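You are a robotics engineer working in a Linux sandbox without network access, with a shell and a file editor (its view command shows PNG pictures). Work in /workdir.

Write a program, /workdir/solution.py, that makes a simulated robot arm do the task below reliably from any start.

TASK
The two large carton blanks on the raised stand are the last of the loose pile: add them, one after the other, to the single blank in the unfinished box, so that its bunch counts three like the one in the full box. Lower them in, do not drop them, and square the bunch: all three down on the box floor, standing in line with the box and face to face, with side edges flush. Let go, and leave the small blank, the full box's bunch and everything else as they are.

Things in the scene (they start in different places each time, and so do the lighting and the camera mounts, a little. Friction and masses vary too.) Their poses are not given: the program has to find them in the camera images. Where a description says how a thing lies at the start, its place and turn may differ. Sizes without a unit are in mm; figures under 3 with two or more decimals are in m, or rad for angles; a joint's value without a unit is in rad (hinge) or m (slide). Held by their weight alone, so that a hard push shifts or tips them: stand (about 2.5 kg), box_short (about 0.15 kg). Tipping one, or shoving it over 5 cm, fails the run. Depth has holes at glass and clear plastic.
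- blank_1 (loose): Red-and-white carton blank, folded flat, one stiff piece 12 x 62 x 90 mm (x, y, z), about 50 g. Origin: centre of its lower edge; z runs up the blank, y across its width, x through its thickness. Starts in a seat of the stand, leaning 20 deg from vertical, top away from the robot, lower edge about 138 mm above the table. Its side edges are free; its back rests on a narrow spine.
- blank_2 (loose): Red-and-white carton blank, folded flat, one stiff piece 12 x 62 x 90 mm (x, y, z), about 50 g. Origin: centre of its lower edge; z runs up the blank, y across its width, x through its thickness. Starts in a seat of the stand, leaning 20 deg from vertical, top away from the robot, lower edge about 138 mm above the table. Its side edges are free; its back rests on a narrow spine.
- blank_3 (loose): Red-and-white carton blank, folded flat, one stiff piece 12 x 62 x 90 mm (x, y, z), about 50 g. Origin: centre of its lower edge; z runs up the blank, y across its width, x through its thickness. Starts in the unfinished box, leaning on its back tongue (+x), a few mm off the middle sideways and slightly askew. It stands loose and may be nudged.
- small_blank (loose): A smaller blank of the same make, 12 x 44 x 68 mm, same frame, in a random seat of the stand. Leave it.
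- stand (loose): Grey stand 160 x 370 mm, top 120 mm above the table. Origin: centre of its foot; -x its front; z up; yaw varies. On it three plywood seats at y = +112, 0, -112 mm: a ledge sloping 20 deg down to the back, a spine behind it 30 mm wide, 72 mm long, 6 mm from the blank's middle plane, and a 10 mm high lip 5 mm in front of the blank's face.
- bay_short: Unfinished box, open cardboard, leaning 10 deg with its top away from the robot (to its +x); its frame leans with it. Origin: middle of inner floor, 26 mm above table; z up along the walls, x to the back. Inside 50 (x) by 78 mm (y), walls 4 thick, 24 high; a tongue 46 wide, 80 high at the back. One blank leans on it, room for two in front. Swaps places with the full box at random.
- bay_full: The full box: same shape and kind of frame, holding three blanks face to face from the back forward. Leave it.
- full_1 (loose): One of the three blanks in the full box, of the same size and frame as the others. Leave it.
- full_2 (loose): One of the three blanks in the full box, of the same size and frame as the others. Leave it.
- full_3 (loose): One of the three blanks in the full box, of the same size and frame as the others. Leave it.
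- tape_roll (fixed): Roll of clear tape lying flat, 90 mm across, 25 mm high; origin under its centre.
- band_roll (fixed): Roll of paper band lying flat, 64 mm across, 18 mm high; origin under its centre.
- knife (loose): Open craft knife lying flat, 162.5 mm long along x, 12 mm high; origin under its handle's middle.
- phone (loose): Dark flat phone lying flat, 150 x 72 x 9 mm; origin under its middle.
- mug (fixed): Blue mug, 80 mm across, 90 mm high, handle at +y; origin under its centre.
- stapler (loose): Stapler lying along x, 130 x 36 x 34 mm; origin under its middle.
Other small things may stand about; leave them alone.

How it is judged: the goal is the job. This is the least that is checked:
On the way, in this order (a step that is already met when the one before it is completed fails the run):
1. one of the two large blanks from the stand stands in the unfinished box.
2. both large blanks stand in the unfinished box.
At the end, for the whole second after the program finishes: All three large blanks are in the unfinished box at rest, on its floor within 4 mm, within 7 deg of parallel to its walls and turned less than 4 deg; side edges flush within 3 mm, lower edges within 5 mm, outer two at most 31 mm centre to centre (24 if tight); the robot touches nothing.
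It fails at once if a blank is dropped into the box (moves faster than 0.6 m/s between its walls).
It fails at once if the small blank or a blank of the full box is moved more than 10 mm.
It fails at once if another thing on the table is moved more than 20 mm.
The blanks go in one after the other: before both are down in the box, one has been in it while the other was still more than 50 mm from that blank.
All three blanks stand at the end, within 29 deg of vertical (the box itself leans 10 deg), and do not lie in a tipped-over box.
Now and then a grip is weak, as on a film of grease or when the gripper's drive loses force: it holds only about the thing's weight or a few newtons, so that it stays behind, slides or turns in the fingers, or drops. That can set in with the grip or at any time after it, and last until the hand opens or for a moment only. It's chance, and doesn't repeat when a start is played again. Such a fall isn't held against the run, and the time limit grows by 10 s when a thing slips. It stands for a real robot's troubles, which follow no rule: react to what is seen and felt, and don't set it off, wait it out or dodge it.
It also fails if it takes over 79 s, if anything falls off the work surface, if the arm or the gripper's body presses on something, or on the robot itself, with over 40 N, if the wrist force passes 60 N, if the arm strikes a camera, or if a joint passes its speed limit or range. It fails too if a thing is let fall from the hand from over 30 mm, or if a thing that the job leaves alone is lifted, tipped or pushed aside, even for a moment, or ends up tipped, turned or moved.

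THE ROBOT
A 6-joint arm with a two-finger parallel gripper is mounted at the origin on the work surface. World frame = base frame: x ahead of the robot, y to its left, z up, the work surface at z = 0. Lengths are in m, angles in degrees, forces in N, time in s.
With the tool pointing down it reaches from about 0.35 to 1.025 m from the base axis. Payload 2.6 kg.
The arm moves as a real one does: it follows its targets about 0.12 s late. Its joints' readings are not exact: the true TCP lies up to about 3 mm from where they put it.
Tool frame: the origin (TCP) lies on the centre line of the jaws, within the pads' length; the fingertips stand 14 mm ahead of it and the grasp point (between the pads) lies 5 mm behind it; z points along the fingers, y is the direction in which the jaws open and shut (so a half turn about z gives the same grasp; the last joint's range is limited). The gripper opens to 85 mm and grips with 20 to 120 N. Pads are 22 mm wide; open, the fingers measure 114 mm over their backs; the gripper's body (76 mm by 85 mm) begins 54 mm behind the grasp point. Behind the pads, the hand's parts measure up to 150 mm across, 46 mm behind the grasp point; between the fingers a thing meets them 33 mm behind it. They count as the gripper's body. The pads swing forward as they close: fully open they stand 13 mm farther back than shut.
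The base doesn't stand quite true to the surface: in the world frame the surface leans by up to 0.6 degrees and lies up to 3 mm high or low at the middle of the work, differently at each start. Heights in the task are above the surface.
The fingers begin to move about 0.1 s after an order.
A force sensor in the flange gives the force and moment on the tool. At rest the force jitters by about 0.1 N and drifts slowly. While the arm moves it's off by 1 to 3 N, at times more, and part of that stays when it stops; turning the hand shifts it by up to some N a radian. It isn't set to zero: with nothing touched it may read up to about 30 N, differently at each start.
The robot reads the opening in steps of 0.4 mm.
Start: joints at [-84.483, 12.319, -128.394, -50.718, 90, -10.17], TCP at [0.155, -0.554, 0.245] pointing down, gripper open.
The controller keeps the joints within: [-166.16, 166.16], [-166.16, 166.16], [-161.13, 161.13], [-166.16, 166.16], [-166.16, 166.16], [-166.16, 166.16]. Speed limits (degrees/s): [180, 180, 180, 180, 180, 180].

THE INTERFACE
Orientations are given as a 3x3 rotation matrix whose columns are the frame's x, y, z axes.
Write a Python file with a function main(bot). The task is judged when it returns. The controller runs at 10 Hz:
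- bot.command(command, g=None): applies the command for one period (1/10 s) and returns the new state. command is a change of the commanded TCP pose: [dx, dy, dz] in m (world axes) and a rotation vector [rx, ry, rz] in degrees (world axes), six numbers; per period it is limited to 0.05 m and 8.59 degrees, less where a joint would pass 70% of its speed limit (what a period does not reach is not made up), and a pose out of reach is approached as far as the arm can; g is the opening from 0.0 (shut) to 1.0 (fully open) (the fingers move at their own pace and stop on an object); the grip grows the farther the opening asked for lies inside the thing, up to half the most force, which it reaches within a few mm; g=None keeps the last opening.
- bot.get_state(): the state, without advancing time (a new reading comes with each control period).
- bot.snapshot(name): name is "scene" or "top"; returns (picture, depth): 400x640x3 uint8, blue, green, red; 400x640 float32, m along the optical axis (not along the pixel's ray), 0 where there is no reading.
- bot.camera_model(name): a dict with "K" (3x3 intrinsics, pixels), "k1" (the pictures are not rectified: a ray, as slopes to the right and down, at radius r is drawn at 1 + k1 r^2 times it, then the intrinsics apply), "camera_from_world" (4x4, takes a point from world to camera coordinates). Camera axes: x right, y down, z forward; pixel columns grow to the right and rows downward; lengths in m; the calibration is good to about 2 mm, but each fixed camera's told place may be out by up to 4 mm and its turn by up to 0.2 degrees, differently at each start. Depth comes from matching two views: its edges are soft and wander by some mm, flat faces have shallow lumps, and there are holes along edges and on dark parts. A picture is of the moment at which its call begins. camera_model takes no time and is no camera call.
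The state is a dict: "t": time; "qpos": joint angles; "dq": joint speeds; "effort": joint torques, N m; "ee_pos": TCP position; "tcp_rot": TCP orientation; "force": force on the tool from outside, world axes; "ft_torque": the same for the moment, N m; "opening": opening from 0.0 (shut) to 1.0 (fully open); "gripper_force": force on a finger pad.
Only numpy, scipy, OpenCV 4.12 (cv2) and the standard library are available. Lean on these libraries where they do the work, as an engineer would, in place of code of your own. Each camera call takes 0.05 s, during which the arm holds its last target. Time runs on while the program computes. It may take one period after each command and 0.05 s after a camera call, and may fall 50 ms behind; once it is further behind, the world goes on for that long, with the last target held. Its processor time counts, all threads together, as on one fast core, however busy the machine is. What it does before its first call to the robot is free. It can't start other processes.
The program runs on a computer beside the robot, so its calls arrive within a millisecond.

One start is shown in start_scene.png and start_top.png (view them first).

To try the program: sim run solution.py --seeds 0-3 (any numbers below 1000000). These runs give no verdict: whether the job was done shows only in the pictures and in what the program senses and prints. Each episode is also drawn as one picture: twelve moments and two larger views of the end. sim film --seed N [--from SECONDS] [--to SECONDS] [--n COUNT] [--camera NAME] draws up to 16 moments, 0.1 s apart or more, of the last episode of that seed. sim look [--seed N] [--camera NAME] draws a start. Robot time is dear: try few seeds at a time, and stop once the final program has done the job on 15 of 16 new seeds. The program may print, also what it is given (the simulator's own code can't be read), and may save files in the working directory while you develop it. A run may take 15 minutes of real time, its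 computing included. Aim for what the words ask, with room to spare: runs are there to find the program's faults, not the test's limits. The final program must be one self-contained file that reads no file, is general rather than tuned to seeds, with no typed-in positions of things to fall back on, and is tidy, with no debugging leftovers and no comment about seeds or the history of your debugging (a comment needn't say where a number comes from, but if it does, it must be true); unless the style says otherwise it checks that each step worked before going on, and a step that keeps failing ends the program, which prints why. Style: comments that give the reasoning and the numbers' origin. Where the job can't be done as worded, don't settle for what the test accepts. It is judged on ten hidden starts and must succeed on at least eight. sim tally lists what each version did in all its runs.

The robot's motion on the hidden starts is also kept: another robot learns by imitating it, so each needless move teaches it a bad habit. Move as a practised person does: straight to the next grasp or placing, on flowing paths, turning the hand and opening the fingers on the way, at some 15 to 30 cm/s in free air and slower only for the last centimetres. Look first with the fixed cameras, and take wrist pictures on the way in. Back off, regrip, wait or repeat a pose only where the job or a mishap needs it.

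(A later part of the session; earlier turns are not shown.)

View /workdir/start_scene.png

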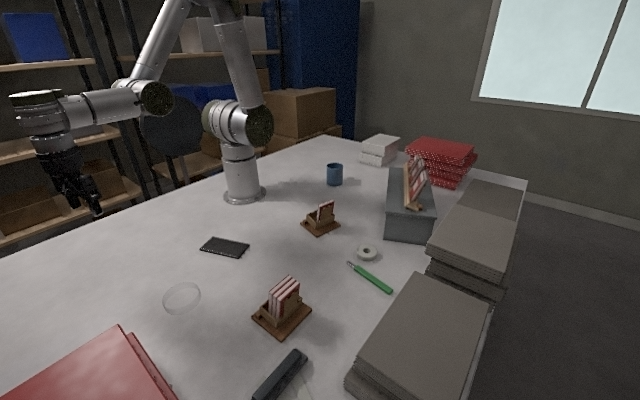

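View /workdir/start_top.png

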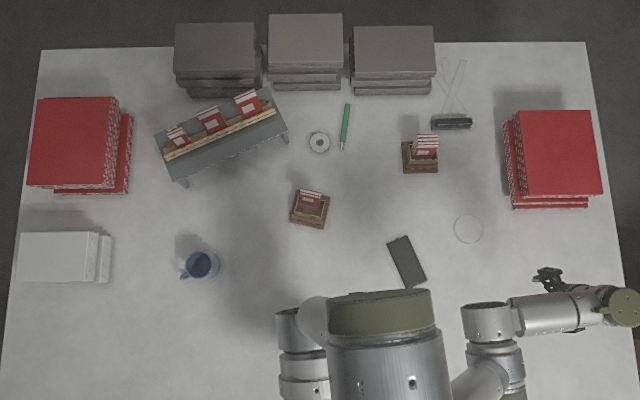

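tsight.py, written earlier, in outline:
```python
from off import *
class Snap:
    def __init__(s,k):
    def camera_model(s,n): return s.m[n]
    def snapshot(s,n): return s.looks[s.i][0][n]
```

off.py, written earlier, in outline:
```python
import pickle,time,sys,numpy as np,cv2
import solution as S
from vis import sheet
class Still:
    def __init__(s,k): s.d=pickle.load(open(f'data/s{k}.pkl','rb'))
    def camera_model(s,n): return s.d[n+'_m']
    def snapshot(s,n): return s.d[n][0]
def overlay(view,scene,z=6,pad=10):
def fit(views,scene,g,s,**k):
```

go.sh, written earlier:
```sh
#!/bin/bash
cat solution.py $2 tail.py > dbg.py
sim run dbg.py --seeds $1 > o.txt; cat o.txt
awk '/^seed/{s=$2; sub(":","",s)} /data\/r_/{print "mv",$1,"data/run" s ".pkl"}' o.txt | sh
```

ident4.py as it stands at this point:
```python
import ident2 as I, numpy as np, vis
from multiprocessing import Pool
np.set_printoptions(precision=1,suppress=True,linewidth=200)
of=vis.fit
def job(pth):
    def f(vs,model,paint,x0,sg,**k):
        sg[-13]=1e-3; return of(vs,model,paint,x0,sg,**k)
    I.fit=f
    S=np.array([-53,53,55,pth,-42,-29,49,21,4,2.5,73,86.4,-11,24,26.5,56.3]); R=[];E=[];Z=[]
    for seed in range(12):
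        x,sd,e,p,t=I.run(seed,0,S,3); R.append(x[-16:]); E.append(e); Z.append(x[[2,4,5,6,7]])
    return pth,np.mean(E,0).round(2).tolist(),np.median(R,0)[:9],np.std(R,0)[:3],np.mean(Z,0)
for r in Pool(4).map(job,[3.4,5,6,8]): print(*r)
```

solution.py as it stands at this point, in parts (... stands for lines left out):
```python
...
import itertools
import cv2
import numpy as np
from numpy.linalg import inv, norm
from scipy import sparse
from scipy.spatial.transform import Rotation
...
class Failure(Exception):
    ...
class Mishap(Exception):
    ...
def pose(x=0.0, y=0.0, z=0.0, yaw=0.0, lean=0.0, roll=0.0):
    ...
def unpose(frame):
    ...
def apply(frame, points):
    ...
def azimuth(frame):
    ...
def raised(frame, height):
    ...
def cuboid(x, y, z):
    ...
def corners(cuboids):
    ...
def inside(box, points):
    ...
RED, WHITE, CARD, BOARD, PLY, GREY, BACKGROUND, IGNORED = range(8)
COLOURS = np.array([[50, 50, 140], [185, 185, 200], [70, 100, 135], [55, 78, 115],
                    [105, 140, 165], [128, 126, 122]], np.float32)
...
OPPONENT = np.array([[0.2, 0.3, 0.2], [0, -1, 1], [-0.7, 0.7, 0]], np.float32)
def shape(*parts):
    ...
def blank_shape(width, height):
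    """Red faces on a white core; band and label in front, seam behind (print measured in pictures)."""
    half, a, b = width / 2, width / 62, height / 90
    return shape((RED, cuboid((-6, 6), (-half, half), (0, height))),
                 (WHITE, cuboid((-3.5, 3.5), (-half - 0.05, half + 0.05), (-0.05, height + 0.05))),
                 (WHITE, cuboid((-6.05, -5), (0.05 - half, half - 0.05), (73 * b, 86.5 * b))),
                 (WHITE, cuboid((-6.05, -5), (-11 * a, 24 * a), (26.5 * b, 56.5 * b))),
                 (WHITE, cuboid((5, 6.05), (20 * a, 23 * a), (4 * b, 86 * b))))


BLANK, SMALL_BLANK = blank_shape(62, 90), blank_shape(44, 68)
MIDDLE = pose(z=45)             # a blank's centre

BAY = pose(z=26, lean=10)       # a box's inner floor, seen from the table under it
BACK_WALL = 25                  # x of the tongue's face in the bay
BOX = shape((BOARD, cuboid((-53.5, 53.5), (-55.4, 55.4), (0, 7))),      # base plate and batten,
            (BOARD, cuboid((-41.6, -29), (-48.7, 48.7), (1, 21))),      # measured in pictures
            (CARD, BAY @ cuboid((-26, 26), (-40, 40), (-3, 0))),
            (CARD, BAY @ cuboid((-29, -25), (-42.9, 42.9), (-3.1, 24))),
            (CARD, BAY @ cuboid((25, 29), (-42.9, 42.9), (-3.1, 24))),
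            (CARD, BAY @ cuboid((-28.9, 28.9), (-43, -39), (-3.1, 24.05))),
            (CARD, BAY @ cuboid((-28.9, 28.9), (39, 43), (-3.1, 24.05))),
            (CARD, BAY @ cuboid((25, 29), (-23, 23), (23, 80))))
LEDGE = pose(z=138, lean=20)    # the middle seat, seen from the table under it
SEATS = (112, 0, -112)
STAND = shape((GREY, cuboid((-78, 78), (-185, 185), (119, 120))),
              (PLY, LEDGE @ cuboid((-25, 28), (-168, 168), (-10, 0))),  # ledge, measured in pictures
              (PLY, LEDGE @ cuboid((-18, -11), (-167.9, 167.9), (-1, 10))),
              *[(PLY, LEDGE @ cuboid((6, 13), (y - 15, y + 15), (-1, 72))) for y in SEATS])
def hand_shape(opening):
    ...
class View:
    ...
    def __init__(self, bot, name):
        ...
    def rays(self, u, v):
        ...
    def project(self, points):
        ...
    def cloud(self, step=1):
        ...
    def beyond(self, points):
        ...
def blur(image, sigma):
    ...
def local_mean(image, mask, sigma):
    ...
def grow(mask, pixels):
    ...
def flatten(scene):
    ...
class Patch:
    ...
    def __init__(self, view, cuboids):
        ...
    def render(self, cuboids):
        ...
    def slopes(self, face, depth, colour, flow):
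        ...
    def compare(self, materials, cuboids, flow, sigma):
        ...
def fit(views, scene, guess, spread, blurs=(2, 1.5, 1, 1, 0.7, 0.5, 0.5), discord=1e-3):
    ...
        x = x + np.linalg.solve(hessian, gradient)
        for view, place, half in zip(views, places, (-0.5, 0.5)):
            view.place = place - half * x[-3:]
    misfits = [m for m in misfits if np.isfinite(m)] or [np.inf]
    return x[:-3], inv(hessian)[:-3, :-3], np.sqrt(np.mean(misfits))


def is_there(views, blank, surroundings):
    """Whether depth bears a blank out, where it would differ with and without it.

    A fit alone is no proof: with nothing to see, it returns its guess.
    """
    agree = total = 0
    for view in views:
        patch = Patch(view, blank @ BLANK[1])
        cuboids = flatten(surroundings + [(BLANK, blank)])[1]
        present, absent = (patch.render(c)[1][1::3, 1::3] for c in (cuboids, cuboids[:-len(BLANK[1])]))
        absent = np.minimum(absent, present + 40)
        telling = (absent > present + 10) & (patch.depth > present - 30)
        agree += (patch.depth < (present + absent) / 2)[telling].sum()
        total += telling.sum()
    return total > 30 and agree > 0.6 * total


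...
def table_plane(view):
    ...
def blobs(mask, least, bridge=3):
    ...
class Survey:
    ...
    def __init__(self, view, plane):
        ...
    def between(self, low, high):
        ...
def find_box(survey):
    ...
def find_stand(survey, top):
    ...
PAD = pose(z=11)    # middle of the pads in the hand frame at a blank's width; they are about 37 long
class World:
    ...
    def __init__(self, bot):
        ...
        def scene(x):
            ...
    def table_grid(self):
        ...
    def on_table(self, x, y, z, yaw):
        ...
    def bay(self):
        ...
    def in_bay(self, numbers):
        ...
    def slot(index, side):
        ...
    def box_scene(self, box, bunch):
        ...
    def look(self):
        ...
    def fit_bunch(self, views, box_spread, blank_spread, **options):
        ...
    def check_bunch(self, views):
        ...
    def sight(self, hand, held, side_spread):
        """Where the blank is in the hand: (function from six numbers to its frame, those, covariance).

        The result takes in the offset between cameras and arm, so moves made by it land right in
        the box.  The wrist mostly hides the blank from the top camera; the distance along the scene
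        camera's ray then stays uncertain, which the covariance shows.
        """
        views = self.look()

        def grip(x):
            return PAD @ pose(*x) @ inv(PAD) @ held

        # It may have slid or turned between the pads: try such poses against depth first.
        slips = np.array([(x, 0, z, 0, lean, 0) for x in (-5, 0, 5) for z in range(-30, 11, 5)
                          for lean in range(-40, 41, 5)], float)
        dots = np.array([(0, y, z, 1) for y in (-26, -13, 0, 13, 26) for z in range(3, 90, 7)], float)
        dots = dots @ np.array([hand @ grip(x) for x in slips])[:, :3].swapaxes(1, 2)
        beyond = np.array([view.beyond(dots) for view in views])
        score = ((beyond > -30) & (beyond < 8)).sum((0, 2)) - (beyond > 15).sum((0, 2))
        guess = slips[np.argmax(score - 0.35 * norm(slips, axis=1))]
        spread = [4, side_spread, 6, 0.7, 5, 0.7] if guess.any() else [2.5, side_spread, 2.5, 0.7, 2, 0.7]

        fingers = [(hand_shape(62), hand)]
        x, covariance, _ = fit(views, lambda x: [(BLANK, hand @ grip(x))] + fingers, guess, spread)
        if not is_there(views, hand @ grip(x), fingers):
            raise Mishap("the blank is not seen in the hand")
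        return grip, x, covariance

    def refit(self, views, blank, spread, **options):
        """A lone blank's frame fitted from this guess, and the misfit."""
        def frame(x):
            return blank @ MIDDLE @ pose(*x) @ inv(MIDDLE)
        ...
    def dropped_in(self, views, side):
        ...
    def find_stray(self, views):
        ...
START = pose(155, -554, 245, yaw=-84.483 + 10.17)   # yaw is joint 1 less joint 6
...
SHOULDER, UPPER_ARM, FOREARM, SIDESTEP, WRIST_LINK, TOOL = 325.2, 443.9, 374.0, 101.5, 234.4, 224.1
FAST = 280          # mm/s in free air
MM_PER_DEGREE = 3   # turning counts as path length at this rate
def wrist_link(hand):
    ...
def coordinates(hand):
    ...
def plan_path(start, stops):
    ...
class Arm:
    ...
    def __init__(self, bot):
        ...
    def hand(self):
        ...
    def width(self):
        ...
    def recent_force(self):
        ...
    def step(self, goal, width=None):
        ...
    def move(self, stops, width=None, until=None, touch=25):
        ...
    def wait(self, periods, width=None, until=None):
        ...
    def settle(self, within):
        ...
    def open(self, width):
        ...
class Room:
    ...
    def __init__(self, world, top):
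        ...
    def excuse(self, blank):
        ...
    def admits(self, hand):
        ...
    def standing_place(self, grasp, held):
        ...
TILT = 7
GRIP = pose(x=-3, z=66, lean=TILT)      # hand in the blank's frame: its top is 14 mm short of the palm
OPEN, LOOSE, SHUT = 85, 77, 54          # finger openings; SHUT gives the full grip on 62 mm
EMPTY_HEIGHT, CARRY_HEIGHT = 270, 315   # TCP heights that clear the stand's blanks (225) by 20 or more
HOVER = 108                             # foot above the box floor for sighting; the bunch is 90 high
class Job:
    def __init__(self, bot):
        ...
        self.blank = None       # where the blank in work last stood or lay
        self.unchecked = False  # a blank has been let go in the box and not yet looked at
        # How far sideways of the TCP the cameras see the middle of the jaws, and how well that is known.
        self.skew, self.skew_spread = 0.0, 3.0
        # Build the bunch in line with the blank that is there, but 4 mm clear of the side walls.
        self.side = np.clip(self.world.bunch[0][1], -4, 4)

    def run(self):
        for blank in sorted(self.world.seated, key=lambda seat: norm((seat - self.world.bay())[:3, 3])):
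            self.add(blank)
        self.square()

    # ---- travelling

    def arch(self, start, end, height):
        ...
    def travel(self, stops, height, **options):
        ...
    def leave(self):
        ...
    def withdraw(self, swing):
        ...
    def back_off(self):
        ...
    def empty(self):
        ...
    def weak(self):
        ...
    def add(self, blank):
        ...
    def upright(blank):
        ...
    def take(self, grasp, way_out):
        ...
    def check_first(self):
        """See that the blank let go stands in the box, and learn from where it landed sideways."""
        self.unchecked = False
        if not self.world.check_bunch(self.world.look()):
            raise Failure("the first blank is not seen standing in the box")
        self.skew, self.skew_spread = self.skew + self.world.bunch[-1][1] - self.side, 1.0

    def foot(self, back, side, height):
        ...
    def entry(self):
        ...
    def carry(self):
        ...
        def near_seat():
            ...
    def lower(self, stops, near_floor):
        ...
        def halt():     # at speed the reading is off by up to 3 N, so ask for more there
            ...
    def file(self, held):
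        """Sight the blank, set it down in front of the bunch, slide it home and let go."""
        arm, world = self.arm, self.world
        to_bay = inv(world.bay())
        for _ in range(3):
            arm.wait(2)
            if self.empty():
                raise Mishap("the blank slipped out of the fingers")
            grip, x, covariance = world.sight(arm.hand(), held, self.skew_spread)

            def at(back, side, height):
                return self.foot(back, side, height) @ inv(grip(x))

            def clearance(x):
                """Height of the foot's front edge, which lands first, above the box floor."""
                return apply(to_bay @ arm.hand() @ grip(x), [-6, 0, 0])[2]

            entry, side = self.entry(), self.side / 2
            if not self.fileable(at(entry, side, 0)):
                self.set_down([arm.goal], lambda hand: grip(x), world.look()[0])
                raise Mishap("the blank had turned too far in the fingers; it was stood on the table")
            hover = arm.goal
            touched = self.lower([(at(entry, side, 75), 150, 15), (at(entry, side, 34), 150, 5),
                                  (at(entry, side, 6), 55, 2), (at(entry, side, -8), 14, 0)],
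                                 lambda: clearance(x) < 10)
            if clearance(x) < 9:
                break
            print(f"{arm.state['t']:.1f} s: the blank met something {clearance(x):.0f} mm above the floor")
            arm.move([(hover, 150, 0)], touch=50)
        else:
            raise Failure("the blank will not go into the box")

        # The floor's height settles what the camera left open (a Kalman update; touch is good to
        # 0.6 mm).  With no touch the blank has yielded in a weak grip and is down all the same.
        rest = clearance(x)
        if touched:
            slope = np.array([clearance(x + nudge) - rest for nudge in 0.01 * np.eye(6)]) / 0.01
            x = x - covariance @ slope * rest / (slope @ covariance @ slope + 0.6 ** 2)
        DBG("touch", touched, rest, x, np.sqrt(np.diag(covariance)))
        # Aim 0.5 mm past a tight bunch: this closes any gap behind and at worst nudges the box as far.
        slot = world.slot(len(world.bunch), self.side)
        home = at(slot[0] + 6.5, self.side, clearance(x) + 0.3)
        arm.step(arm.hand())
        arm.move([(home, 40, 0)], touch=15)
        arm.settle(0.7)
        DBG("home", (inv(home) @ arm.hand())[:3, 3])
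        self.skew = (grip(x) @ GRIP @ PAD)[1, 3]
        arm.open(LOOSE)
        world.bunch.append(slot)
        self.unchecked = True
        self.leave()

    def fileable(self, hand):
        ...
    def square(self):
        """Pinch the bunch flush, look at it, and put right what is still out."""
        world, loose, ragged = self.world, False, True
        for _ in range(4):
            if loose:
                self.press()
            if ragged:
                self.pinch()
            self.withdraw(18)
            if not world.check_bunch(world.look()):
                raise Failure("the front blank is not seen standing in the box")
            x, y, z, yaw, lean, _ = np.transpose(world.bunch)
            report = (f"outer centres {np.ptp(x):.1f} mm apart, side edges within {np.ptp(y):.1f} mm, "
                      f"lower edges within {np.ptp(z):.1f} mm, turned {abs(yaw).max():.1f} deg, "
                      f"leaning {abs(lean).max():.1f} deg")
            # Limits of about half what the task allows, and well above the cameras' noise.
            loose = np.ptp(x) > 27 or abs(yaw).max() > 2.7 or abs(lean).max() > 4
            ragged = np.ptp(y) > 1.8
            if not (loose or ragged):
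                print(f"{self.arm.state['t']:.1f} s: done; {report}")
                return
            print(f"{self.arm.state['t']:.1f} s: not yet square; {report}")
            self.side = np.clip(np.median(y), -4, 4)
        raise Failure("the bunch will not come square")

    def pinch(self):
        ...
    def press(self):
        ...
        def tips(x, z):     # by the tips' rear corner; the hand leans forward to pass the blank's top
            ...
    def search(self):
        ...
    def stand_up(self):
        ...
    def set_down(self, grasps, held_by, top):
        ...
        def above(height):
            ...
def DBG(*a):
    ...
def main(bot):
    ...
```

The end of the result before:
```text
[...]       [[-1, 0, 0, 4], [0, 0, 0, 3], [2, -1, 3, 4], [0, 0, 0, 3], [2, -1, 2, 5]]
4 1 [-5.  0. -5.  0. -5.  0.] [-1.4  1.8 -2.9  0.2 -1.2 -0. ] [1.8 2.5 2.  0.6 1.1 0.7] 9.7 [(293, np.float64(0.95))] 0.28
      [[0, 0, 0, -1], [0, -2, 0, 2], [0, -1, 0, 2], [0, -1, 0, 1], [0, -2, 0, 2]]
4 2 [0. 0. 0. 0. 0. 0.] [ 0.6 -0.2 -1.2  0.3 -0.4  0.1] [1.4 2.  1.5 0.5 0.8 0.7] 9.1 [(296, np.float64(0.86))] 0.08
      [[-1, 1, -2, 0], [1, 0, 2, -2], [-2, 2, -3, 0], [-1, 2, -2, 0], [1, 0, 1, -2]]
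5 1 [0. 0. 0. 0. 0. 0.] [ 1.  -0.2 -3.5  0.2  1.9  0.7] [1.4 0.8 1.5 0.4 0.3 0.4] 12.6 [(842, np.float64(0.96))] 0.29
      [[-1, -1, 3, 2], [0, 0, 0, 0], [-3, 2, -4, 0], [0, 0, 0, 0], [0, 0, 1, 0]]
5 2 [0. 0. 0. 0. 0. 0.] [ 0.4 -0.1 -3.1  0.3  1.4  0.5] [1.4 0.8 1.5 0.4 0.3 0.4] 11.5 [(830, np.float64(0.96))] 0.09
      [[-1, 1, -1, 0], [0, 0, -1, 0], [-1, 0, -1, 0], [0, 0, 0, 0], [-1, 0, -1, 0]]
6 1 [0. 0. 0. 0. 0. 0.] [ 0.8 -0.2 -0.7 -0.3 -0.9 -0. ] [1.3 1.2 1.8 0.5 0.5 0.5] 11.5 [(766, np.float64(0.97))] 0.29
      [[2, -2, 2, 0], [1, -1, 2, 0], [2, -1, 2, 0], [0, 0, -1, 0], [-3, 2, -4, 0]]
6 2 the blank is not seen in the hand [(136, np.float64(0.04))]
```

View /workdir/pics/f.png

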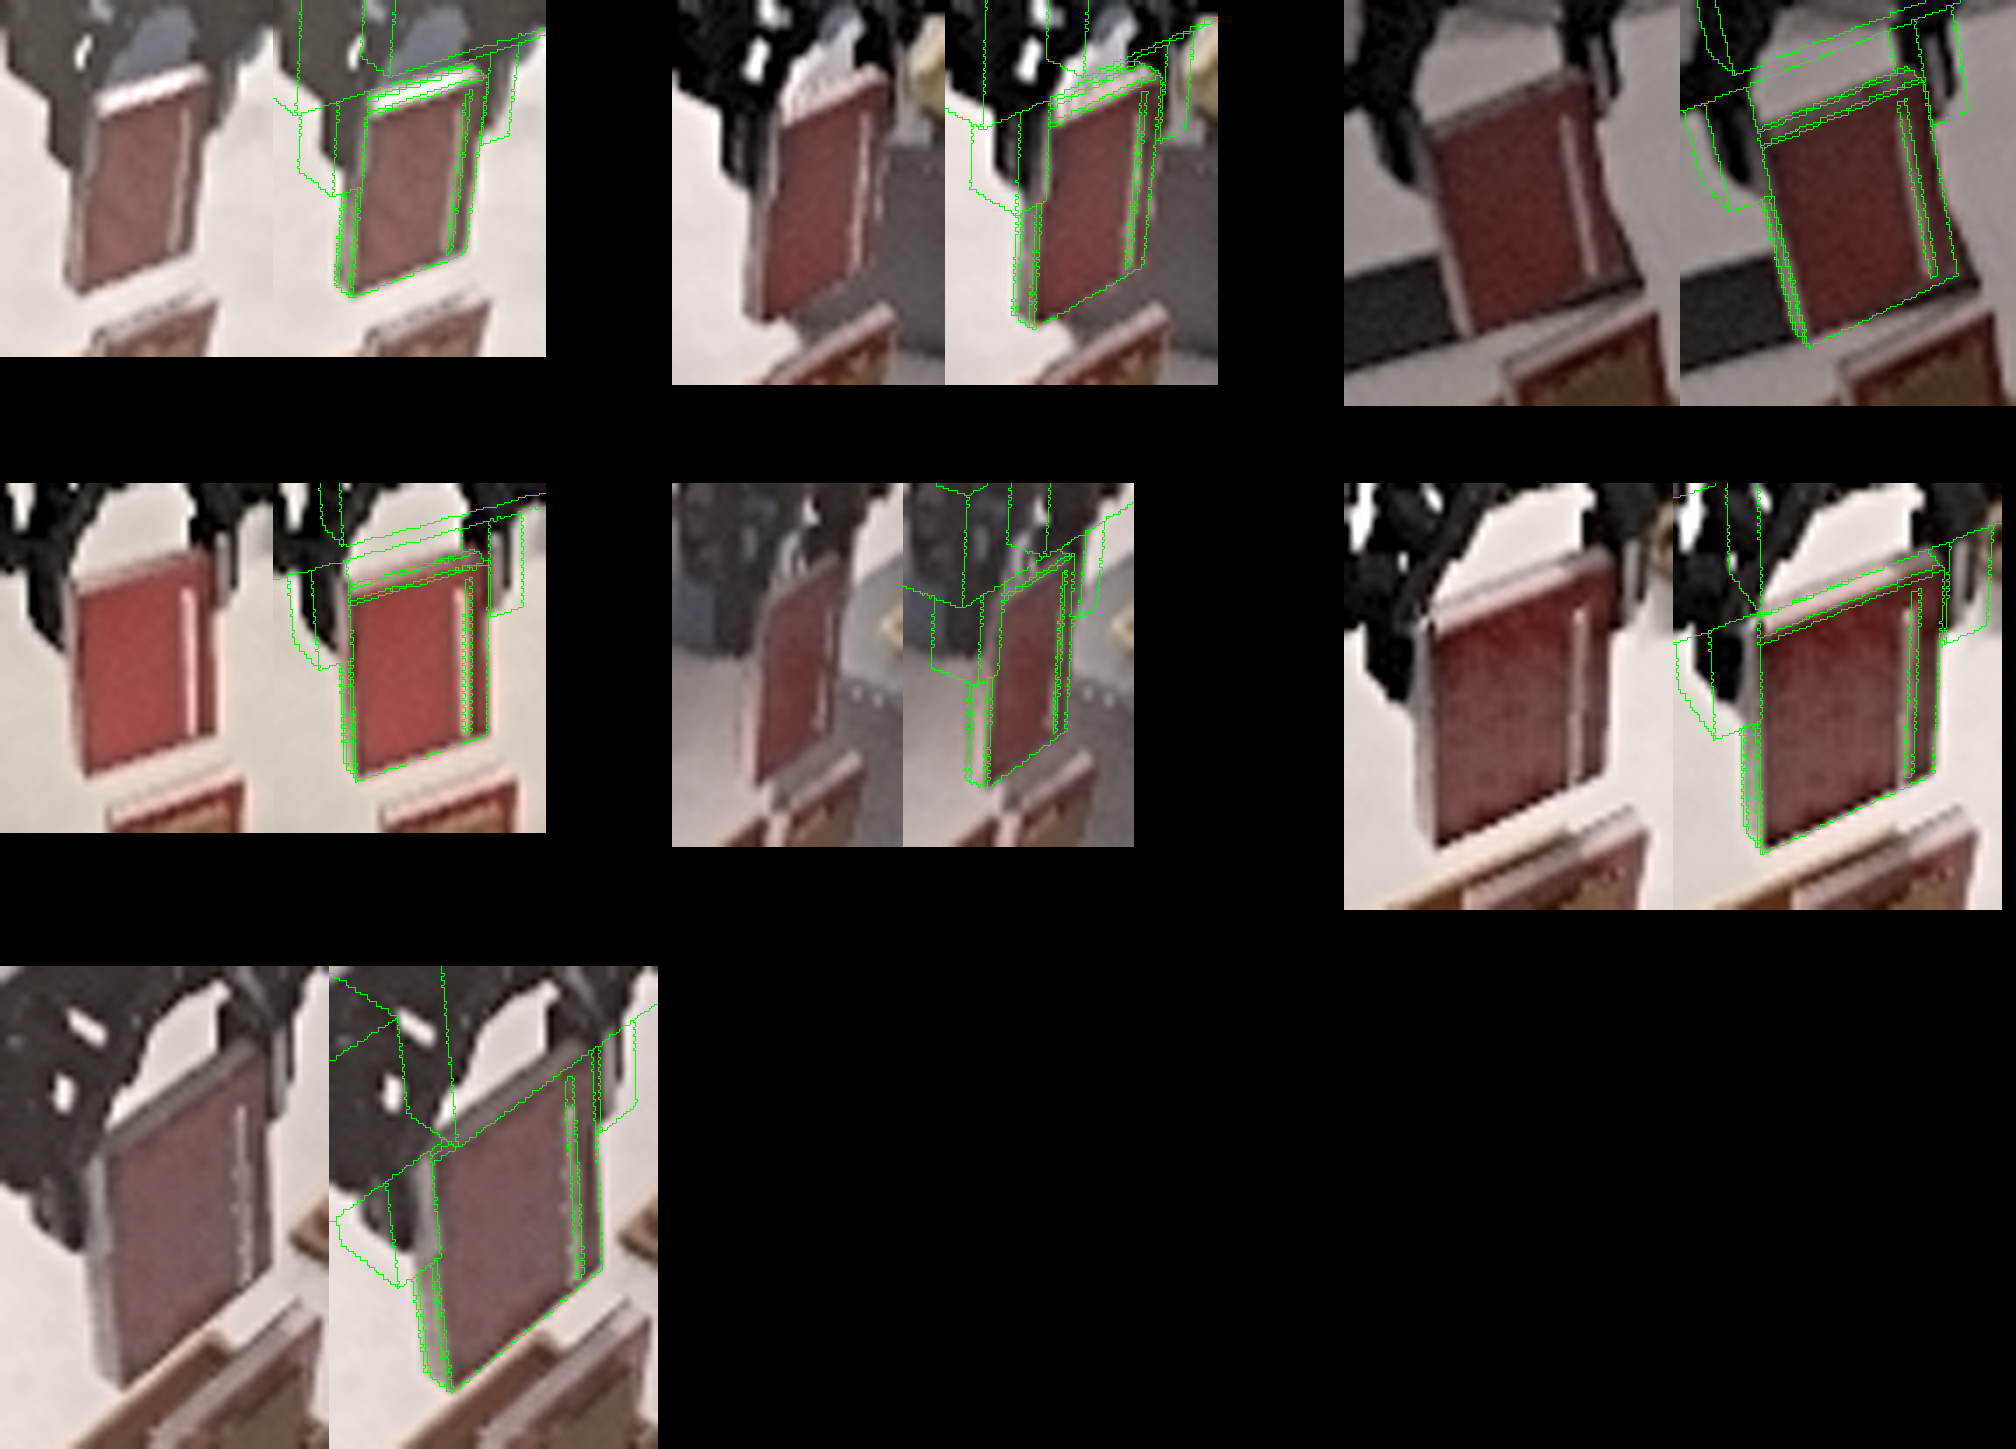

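```bash
cd /workdir; cat > tseam.py <<'E'
from tsight import *
R=[]
for k in (0,2,3,5,6):
    b=Snap(k); w=S.World(b)
    for i in(1,2):
        if (k,i)==(6,2): continue
        b.i=i; h=b.hand(); grip,x,c=w.sight(h,np.linalg.inv(S.pose(x=-3,z=66)),3)
        def sc(p):
            m,c=S.BLANK; c=c.copy(); c[-1]=S.cuboid((5,6.05),(p[6]-1.5,p[6]+1.5),p[7:9]); return [((m,c),h@grip(p[:6])),(S.hand_shape(62),h)]
        r=S.fit(w.look(),sc,np.r_[x,20,6,80],[2,2,2,.7,2,.7,5,10,10],blurs=(1,1,.7,.7,.5,.5,.5,.5,.5)); R.append(r[0][6:]); print(r[0],round(r[2],1))
print(np.median(R,0))
D=[]
for k in range(12):
    b=Still(k); w=S.World(b); told=[np.linalg.inv(b.camera_model(n)['camera_from_world'])[:3,3]*1e3 for n in('top','scene')]
    D.append(np.r_[2*(w.places[0]-told[0]),w.plane@[550,0,1],w.stand[2,3]-w.plane@[*w.stand[:2,3],1],(np.array(w.scales)-1)*1e3]); print(D[-1])
print(np.mean(D,0),np.std(D,0))
E
python tseam.py
```

```text
[ 3.1 -0.4  1.4  0.5  1.1  0.4 19.2  3.  81.6] 10.6
[ 2.3 -0.2  1.1  0.5  1.3  0.5 19.5  4.3 76.7] 11.6
[  1.5   0.5 -13.1   0.    1.3   0.7  19.9   1.4  80.1] 9.6
[  2.3   0.4 -11.7   0.    0.8   0.4  20.    0.5  83.1] 8.4
[ 0.1  0.3 -6.   0.1  3.3  1.  19.7  3.9 71.9] 11.4
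[-2.3  1.4 -6.1  0.   2.2  0.7 20.3 -2.  80.1] 10.9
[ 1.   0.5 -3.6  0.3  2.   0.6 19.4  4.1 76.5] 11.3
[ 0.4  0.3 -3.2  0.2  1.5  0.6 19.8  7.8 80. ] 10.2
[ 1.   0.2 -0.7 -0.5 -0.7 -0.2 20.4  3.3 80.1] 11.2
[19.8  3.3 80.1]
[-7.6  1.6  0.6  3.1  3.9 -3.6  9.4]
[-0.1 -3.3 -2.1 -4.8  1.4 -6.6  4.9]
[-6.9  2.  -2.3  0.4  1.1 -2.4 -0.4]
[-0.1  1.6 -2.2 -0.9  1.7  1.7 -2.3]
[-1.2  2.9  2.1  1.8  0.  -2.   2. ]
[ 1.   0.7 -1.7 -2.   1.7 -3.3  2.2]
[-1.1  3.5 -2.   0.1  1.6 -1.5  8.6]
[-1.7  4.5 -0.3  0.6  1.6 -0.5  8.9]
[ 2.4  2.3 -0.2 -3.3  0.3  3.5 -2.1]
[-7.5  2.2 -2.5 -0.6  2.6 -3.2  8.7]
[-0.5  5.6 -1.3 -0.5  1.5 -2.7  4. ]
[ 0.3 -1.1 -0.3 -3.6  1.2  7.   2.4]
[-1.9  1.9 -1.  -0.8  1.6 -1.1  3.9] [3.3 2.3 1.4 2.2 1.  3.5 4.1]
```

```bash
cd /workdir; sed -i 's/(20 \* a, 23 \* a), (4 \* b, 86 \* b)/(18.3 * a, 21.3 * a), (3.5 * b, 80 * b)/' solution.py; cat > tplate.py <<'E'
from off import *
R=[]
for k in range(12):
    b=Still(k); w=S.World(b); views=[S.View(b,'top'),S.View(b,'scene')]
    def sc(p):
        m,c=S.BOX; c=c.copy(); c[0]=S.cuboid(p[6:8],(-p[8],p[8]),(0,p[9])); base=w.on_table(*p[:4])
        return [((m,c),base),(S.BLANK,base@S.BAY@S.pose(19,p[4],0,p[5]))]
    x=S.fit(views,sc,np.r_[w.box,w.bunch[0][[1,3]],-53.5,53.5,55.4,7],[9,9,3,3,3,1,3,3,3,3],blurs=(1,1,.7,.7,.5,.5,.5,.5,.5),discord=3.5)[0]
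    told=np.linalg.inv(b.camera_model('top')['camera_from_world'])[:3,3]*1e3
    R.append(np.r_[x[6:],2*(views[0].place-told)])
print(np.mean(R,0),np.std(R,0))
E
python tplate.py
```

```text
[-52.4  53.   55.1   7.5  -1.4   1.5  -1. ] [0.5 0.3 0.5 0.8 2.7 2.  1.1]
```

```bash
cd /workdir; python - <<'E'
s=open('solution.py').read()
def rep(a,b):
    global s
    assert a in s,a
    s=s.replace(a,b)
rep("cuboid((-53.5, 53.5), (-55.4, 55.4), (0, 7))),      #","cuboid((-52.5, 52.8), (-55, 55), (0, 7.6))),        #")
rep("discord=3.5","discord=3")
rep('''        spread = [4, side_spread, 6, 0.7, 5, 0.7] if guess.any() else [2.5, side_spread, 2.5, 0.7, 2, 0.7]
''','')
rep('''fingers, guess, spread)
''','''fingers, guess,
                               [6, side_spread, 8, 0.7, 6, 0.7])
''')
rep('''            raise Mishap("the blank is not seen in the hand")
''','''            raise Mishap("the blank is not seen in the hand")

        # If that agrees with no slip at all (chi-square, three values), the planned grip narrows it down.
        rows, noise = np.eye(6)[[0, 2, 4]], np.diag([2.5, 3, 1.5]) ** 2
        if rows @ x @ inv(rows @ covariance @ rows.T + noise) @ rows @ x < 11:
            x, covariance = update(x, covariance, rows, -rows @ x, noise)
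''')
rep('''def is_there(''','''def update(x, covariance, rows, surprise, noise):
    """Kalman update with a measurement of rows @ x that is off its prediction by `surprise`."""
    gain = covariance @ rows.T @ inv(rows @ covariance @ rows.T + noise)
    return x + gain @ surprise, covariance - gain @ rows @ covariance


def is_there(''')
rep('''            slope = np.array([clearance(x + nudge) - rest for nudge in 0.01 * np.eye(6)]) / 0.01
            x = x - covariance @ slope * rest / (slope @ covariance @ slope + 0.6 ** 2)
''','''            DBG("before", x)
            slope = np.array([[clearance(x + nudge) - rest for nudge in 0.01 * np.eye(6)]]) / 0.01
            x, _ = update(x, covariance, slope, [-rest], 0.6 ** 2)
''')
rep("(a Kalman update; touch is good to\n        # 0.6 mm).  With","(touch is good to about 0.6 mm).\n        # With")
rep('''        self.skew, self.skew_spread = self.skew + self''','''        DBG("first", np.array(self.world.bunch), self.side, self.world.box)
        self.skew, self.skew_spread = self.skew + self''')
rep('''            x, y, z, yaw, lean, _ = np.transpose(world.bunch)
''','''            DBG("final", np.array(world.bunch), world.box)
            x, y, z, yaw, lean, _ = np.transpose(world.bunch)
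''')
rep('''    def run(self):
''','''    def run(self):
        DBG("start", np.array(self.world.bunch), self.world.box)
''')
open('solution.py','w').write(s)
E
echo 'np.set_printoptions(precision=1,suppress=True,linewidth=200)' > fmt.py; ./go.sh 1,3,4,7 fmt.py | grep -v drawn
```

```text
seed 1: ran (30.25 s, 0.55 s of it while the program computed)
  peaks (forces smoothed over 0.04 s; joint_speed as a share of its limit): {'wrist_N': 13.81, 'joint_speed': 0.35}
  printed:
    start [[18.8 -1.2 45.1  0.2 -0.   0. ]] [ 541.6 -110.8   -4.2   -6.3]
    5.8 s: the grip went weak; the blank was set back
    before [-0.8  2.   1.4  0.3  0.6  0.1]
    touch True 5.3 [-3.1  5.4 -3.2  0.2  1.   0.3] [1.2 1.4 1.6 0.6 0.8 0.6]
    home [-0.2  0.5 -0.3]
    first [[18.9 -1.1 44.9  0.1  0.2  0.2]
     [ 7.  -0.7 45.4  0.2  0.  -0. ]] -1.2 [ 542.4 -112.    -4.2   -6.4]
    before [-0.7 -0.2 -4.5  0.4  2.4  0.3]
    touch True -0.0 [-0.7 -0.2 -4.5  0.4  2.4  0.3] [0.9 0.9 1.1 0.5 0.5 0.6]
    home [ 0.2 -1.   0.1]
    final [[18.3 -0.3 44.8  0.3  0.3 -0.1]
     [ 6.5 -0.5 45.3  0.3 -0.  -0. ]
     [-5.5 -0.3 45.4  0.4 -0.  -0.1]] [ 545.4 -113.1   -4.2   -6.9]
    28.7 s: done; outer centres 23.8 mm apart, side edges within 0.1 mm, lower edges within 0.5 mm, turned 0.4 deg, leaning 0.3 deg
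    data/r_1799215139226542961.pkl
seed 3: ran (24.37 s, 0.57 s of it while the program computed)
  peaks (forces smoothed over 0.04 s; joint_speed as a share of its limit): {'wrist_N': 21.11, 'joint_speed': 0.45}
  printed:
    start [[18.9  2.7 44.9  0.6  0.3 -0.1]] [ 429.4 -147.1   -2.1  -17.3]
    before [ 1.2 -0.7 -2.5  0.2  0.2  0.1]
    touch True 0.7 [ 0.6 -0.3 -3.1  0.2  0.2  0.1] [1.7 1.  1.5 0.6 0.5 0.4]
    home [0.5 0.2 0. ]
    first [[19.9  2.6 45.   0.5 -0.3 -0.1]
     [ 7.6  2.1 45.  -0.   0.3 -0.3]] 2.7 [ 432.5 -145.9   -2.1  -17.7]
    12.8 s: the grip went weak; the blank was set back
    before [ 6.6 -0.4  0.8 -0.5  7.5  0. ]
    touch True 2.4 [ 4.5  0.6 -1.1 -0.6  7.3  0.1] [1.7 0.9 1.4 0.5 0.4 0.4]
    home [-2.6 -1.1 -0. ]
    final [[19.5  0.9 45.   0.1 -0.5 -0.2]
     [ 6.7  1.1 45.1  0.8  0.9 -0.6]
     [-5.   2.2 45.   0.1  0.1 -0. ]] [ 433.3 -145.9   -2.1  -17.9]
    22.8 s: done; outer centres 24.5 mm apart, side edges within 1.3 mm, lower edges within 0.1 mm, turned 0.8 deg, leaning 0.9 deg
    data/r_1799215124430008437.pkl
seed 4: ran (23.16 s, 0.56 s of it while the program computed)
  peaks (forces smoothed over 0.04 s; joint_speed as a share of its limit): {'wrist_N': 15.19, 'joint_speed': 0.37}
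  printed:
    start [[18.6  5.4 45.  -0.9 -0.3 -0. ]] [489.1   9.5   3.1   3.2]
    before [-1.1  0.9  0.9  0.2  0.1  0.1]
    touch True 1.8 [-1.4  1.7 -0.6  0.2  0.3  0.1] [1.  1.4 1.5 0.5 0.9 0.7]
    home [ 0.2 -0.5  0. ]
    first [[18.7  5.6 44.9  0.4 -0.5  0. ]
     [ 6.7  1.5 45.3  0.7 -0.5 -0.1]] 4.0 [490.9  11.2   3.1   3. ]
    before [-0.   0.1  1.3  0.1  0.6 -0.1]
    touch True 2.7 [-0.3  0.8 -0.9  0.1  0.9  0.2] [0.9 0.9 1.3 0.5 0.9 0.7]
    home [ 0.  -0.5 -0.2]
    final [[18.   4.9 44.8 -0.2  0.   0.3]
     [ 6.3  3.9 45.2  0.2 -0.3  0.1]
     [-5.3  3.5 45.2  0.3 -0.8 -0.3]] [492.9  12.4   3.1   3. ]
    21.6 s: done; outer centres 23.4 mm apart, side edges within 1.4 mm, lower edges within 0.4 mm, turned 0.3 deg, leaning 0.8 deg
    data/r_1799215122783614110.pkl
seed 7: ran (27.82 s, 0.72 s of it while the program computed)
  peaks (forces smoothed over 0.04 s; joint_speed as a share of its limit): {'wrist_N': 19.2, 'joint_speed': 0.34}
  printed:
    start [[18.8  4.7 44.8  0.2  0.1 -0. ]] [410.7 -90.4   0.1 -12.7]
    before [ 2.5  0.4 -7.9  0.7  1.1  0.4]
    touch True 0.9 [ 1.7  1.  -8.6  0.6  1.1  0.4] [1.6 1.3 1.4 0.5 0.6 0.5]
    home [-0.2 -0.3  0. ]
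    first [[19.3  4.3 44.6  0.  -0.3 -0.2]
     [ 7.1  2.4 44.7  0.1 -0.  -0.1]] 4.0 [413.2 -89.4   0.1 -13.5]
    before [ 2.1  0.6 -0.5  0.3  1.3  0.4]
    touch True 1.3 [ 1.1  1.3 -1.4  0.2  1.2  0.5] [1.1 0.8 0.9 0.6 0.5 0.5]
    home [ 0.4 -0.4  0.1]
    final [[19.6  4.1 44.6  0.2 -0.4 -0.4]
     [ 7.1  1.7 44.8  0.1  0.3 -0.4]
     [-4.6  2.6 44.8  0.2 -0.2 -0.1]] [415.9 -88.8   0.1 -14. ]
    21.4 s: not yet square; outer centres 24.2 mm apart, side edges within 2.3 mm, lower edges within 0.3 mm, turned 0.2 deg, leaning 0.4 deg
    final [[19.1  2.5 44.5  0.2 -0.2 -0.4]
     [ 7.   2.4 44.9  0.5  0.5 -0.4]
     [-4.6  3.5 44.6 -0.2 -0.2 -0.1]] [417.  -89.2   0.1 -14. ]
    26.2 s: done; outer centres 23.7 mm apart, side edges within 1.1 mm, lower edges within 0.3 mm, turned 0.5 deg, leaning 0.5 deg
    data/r_1799215128650406806.pkl
4 run
```

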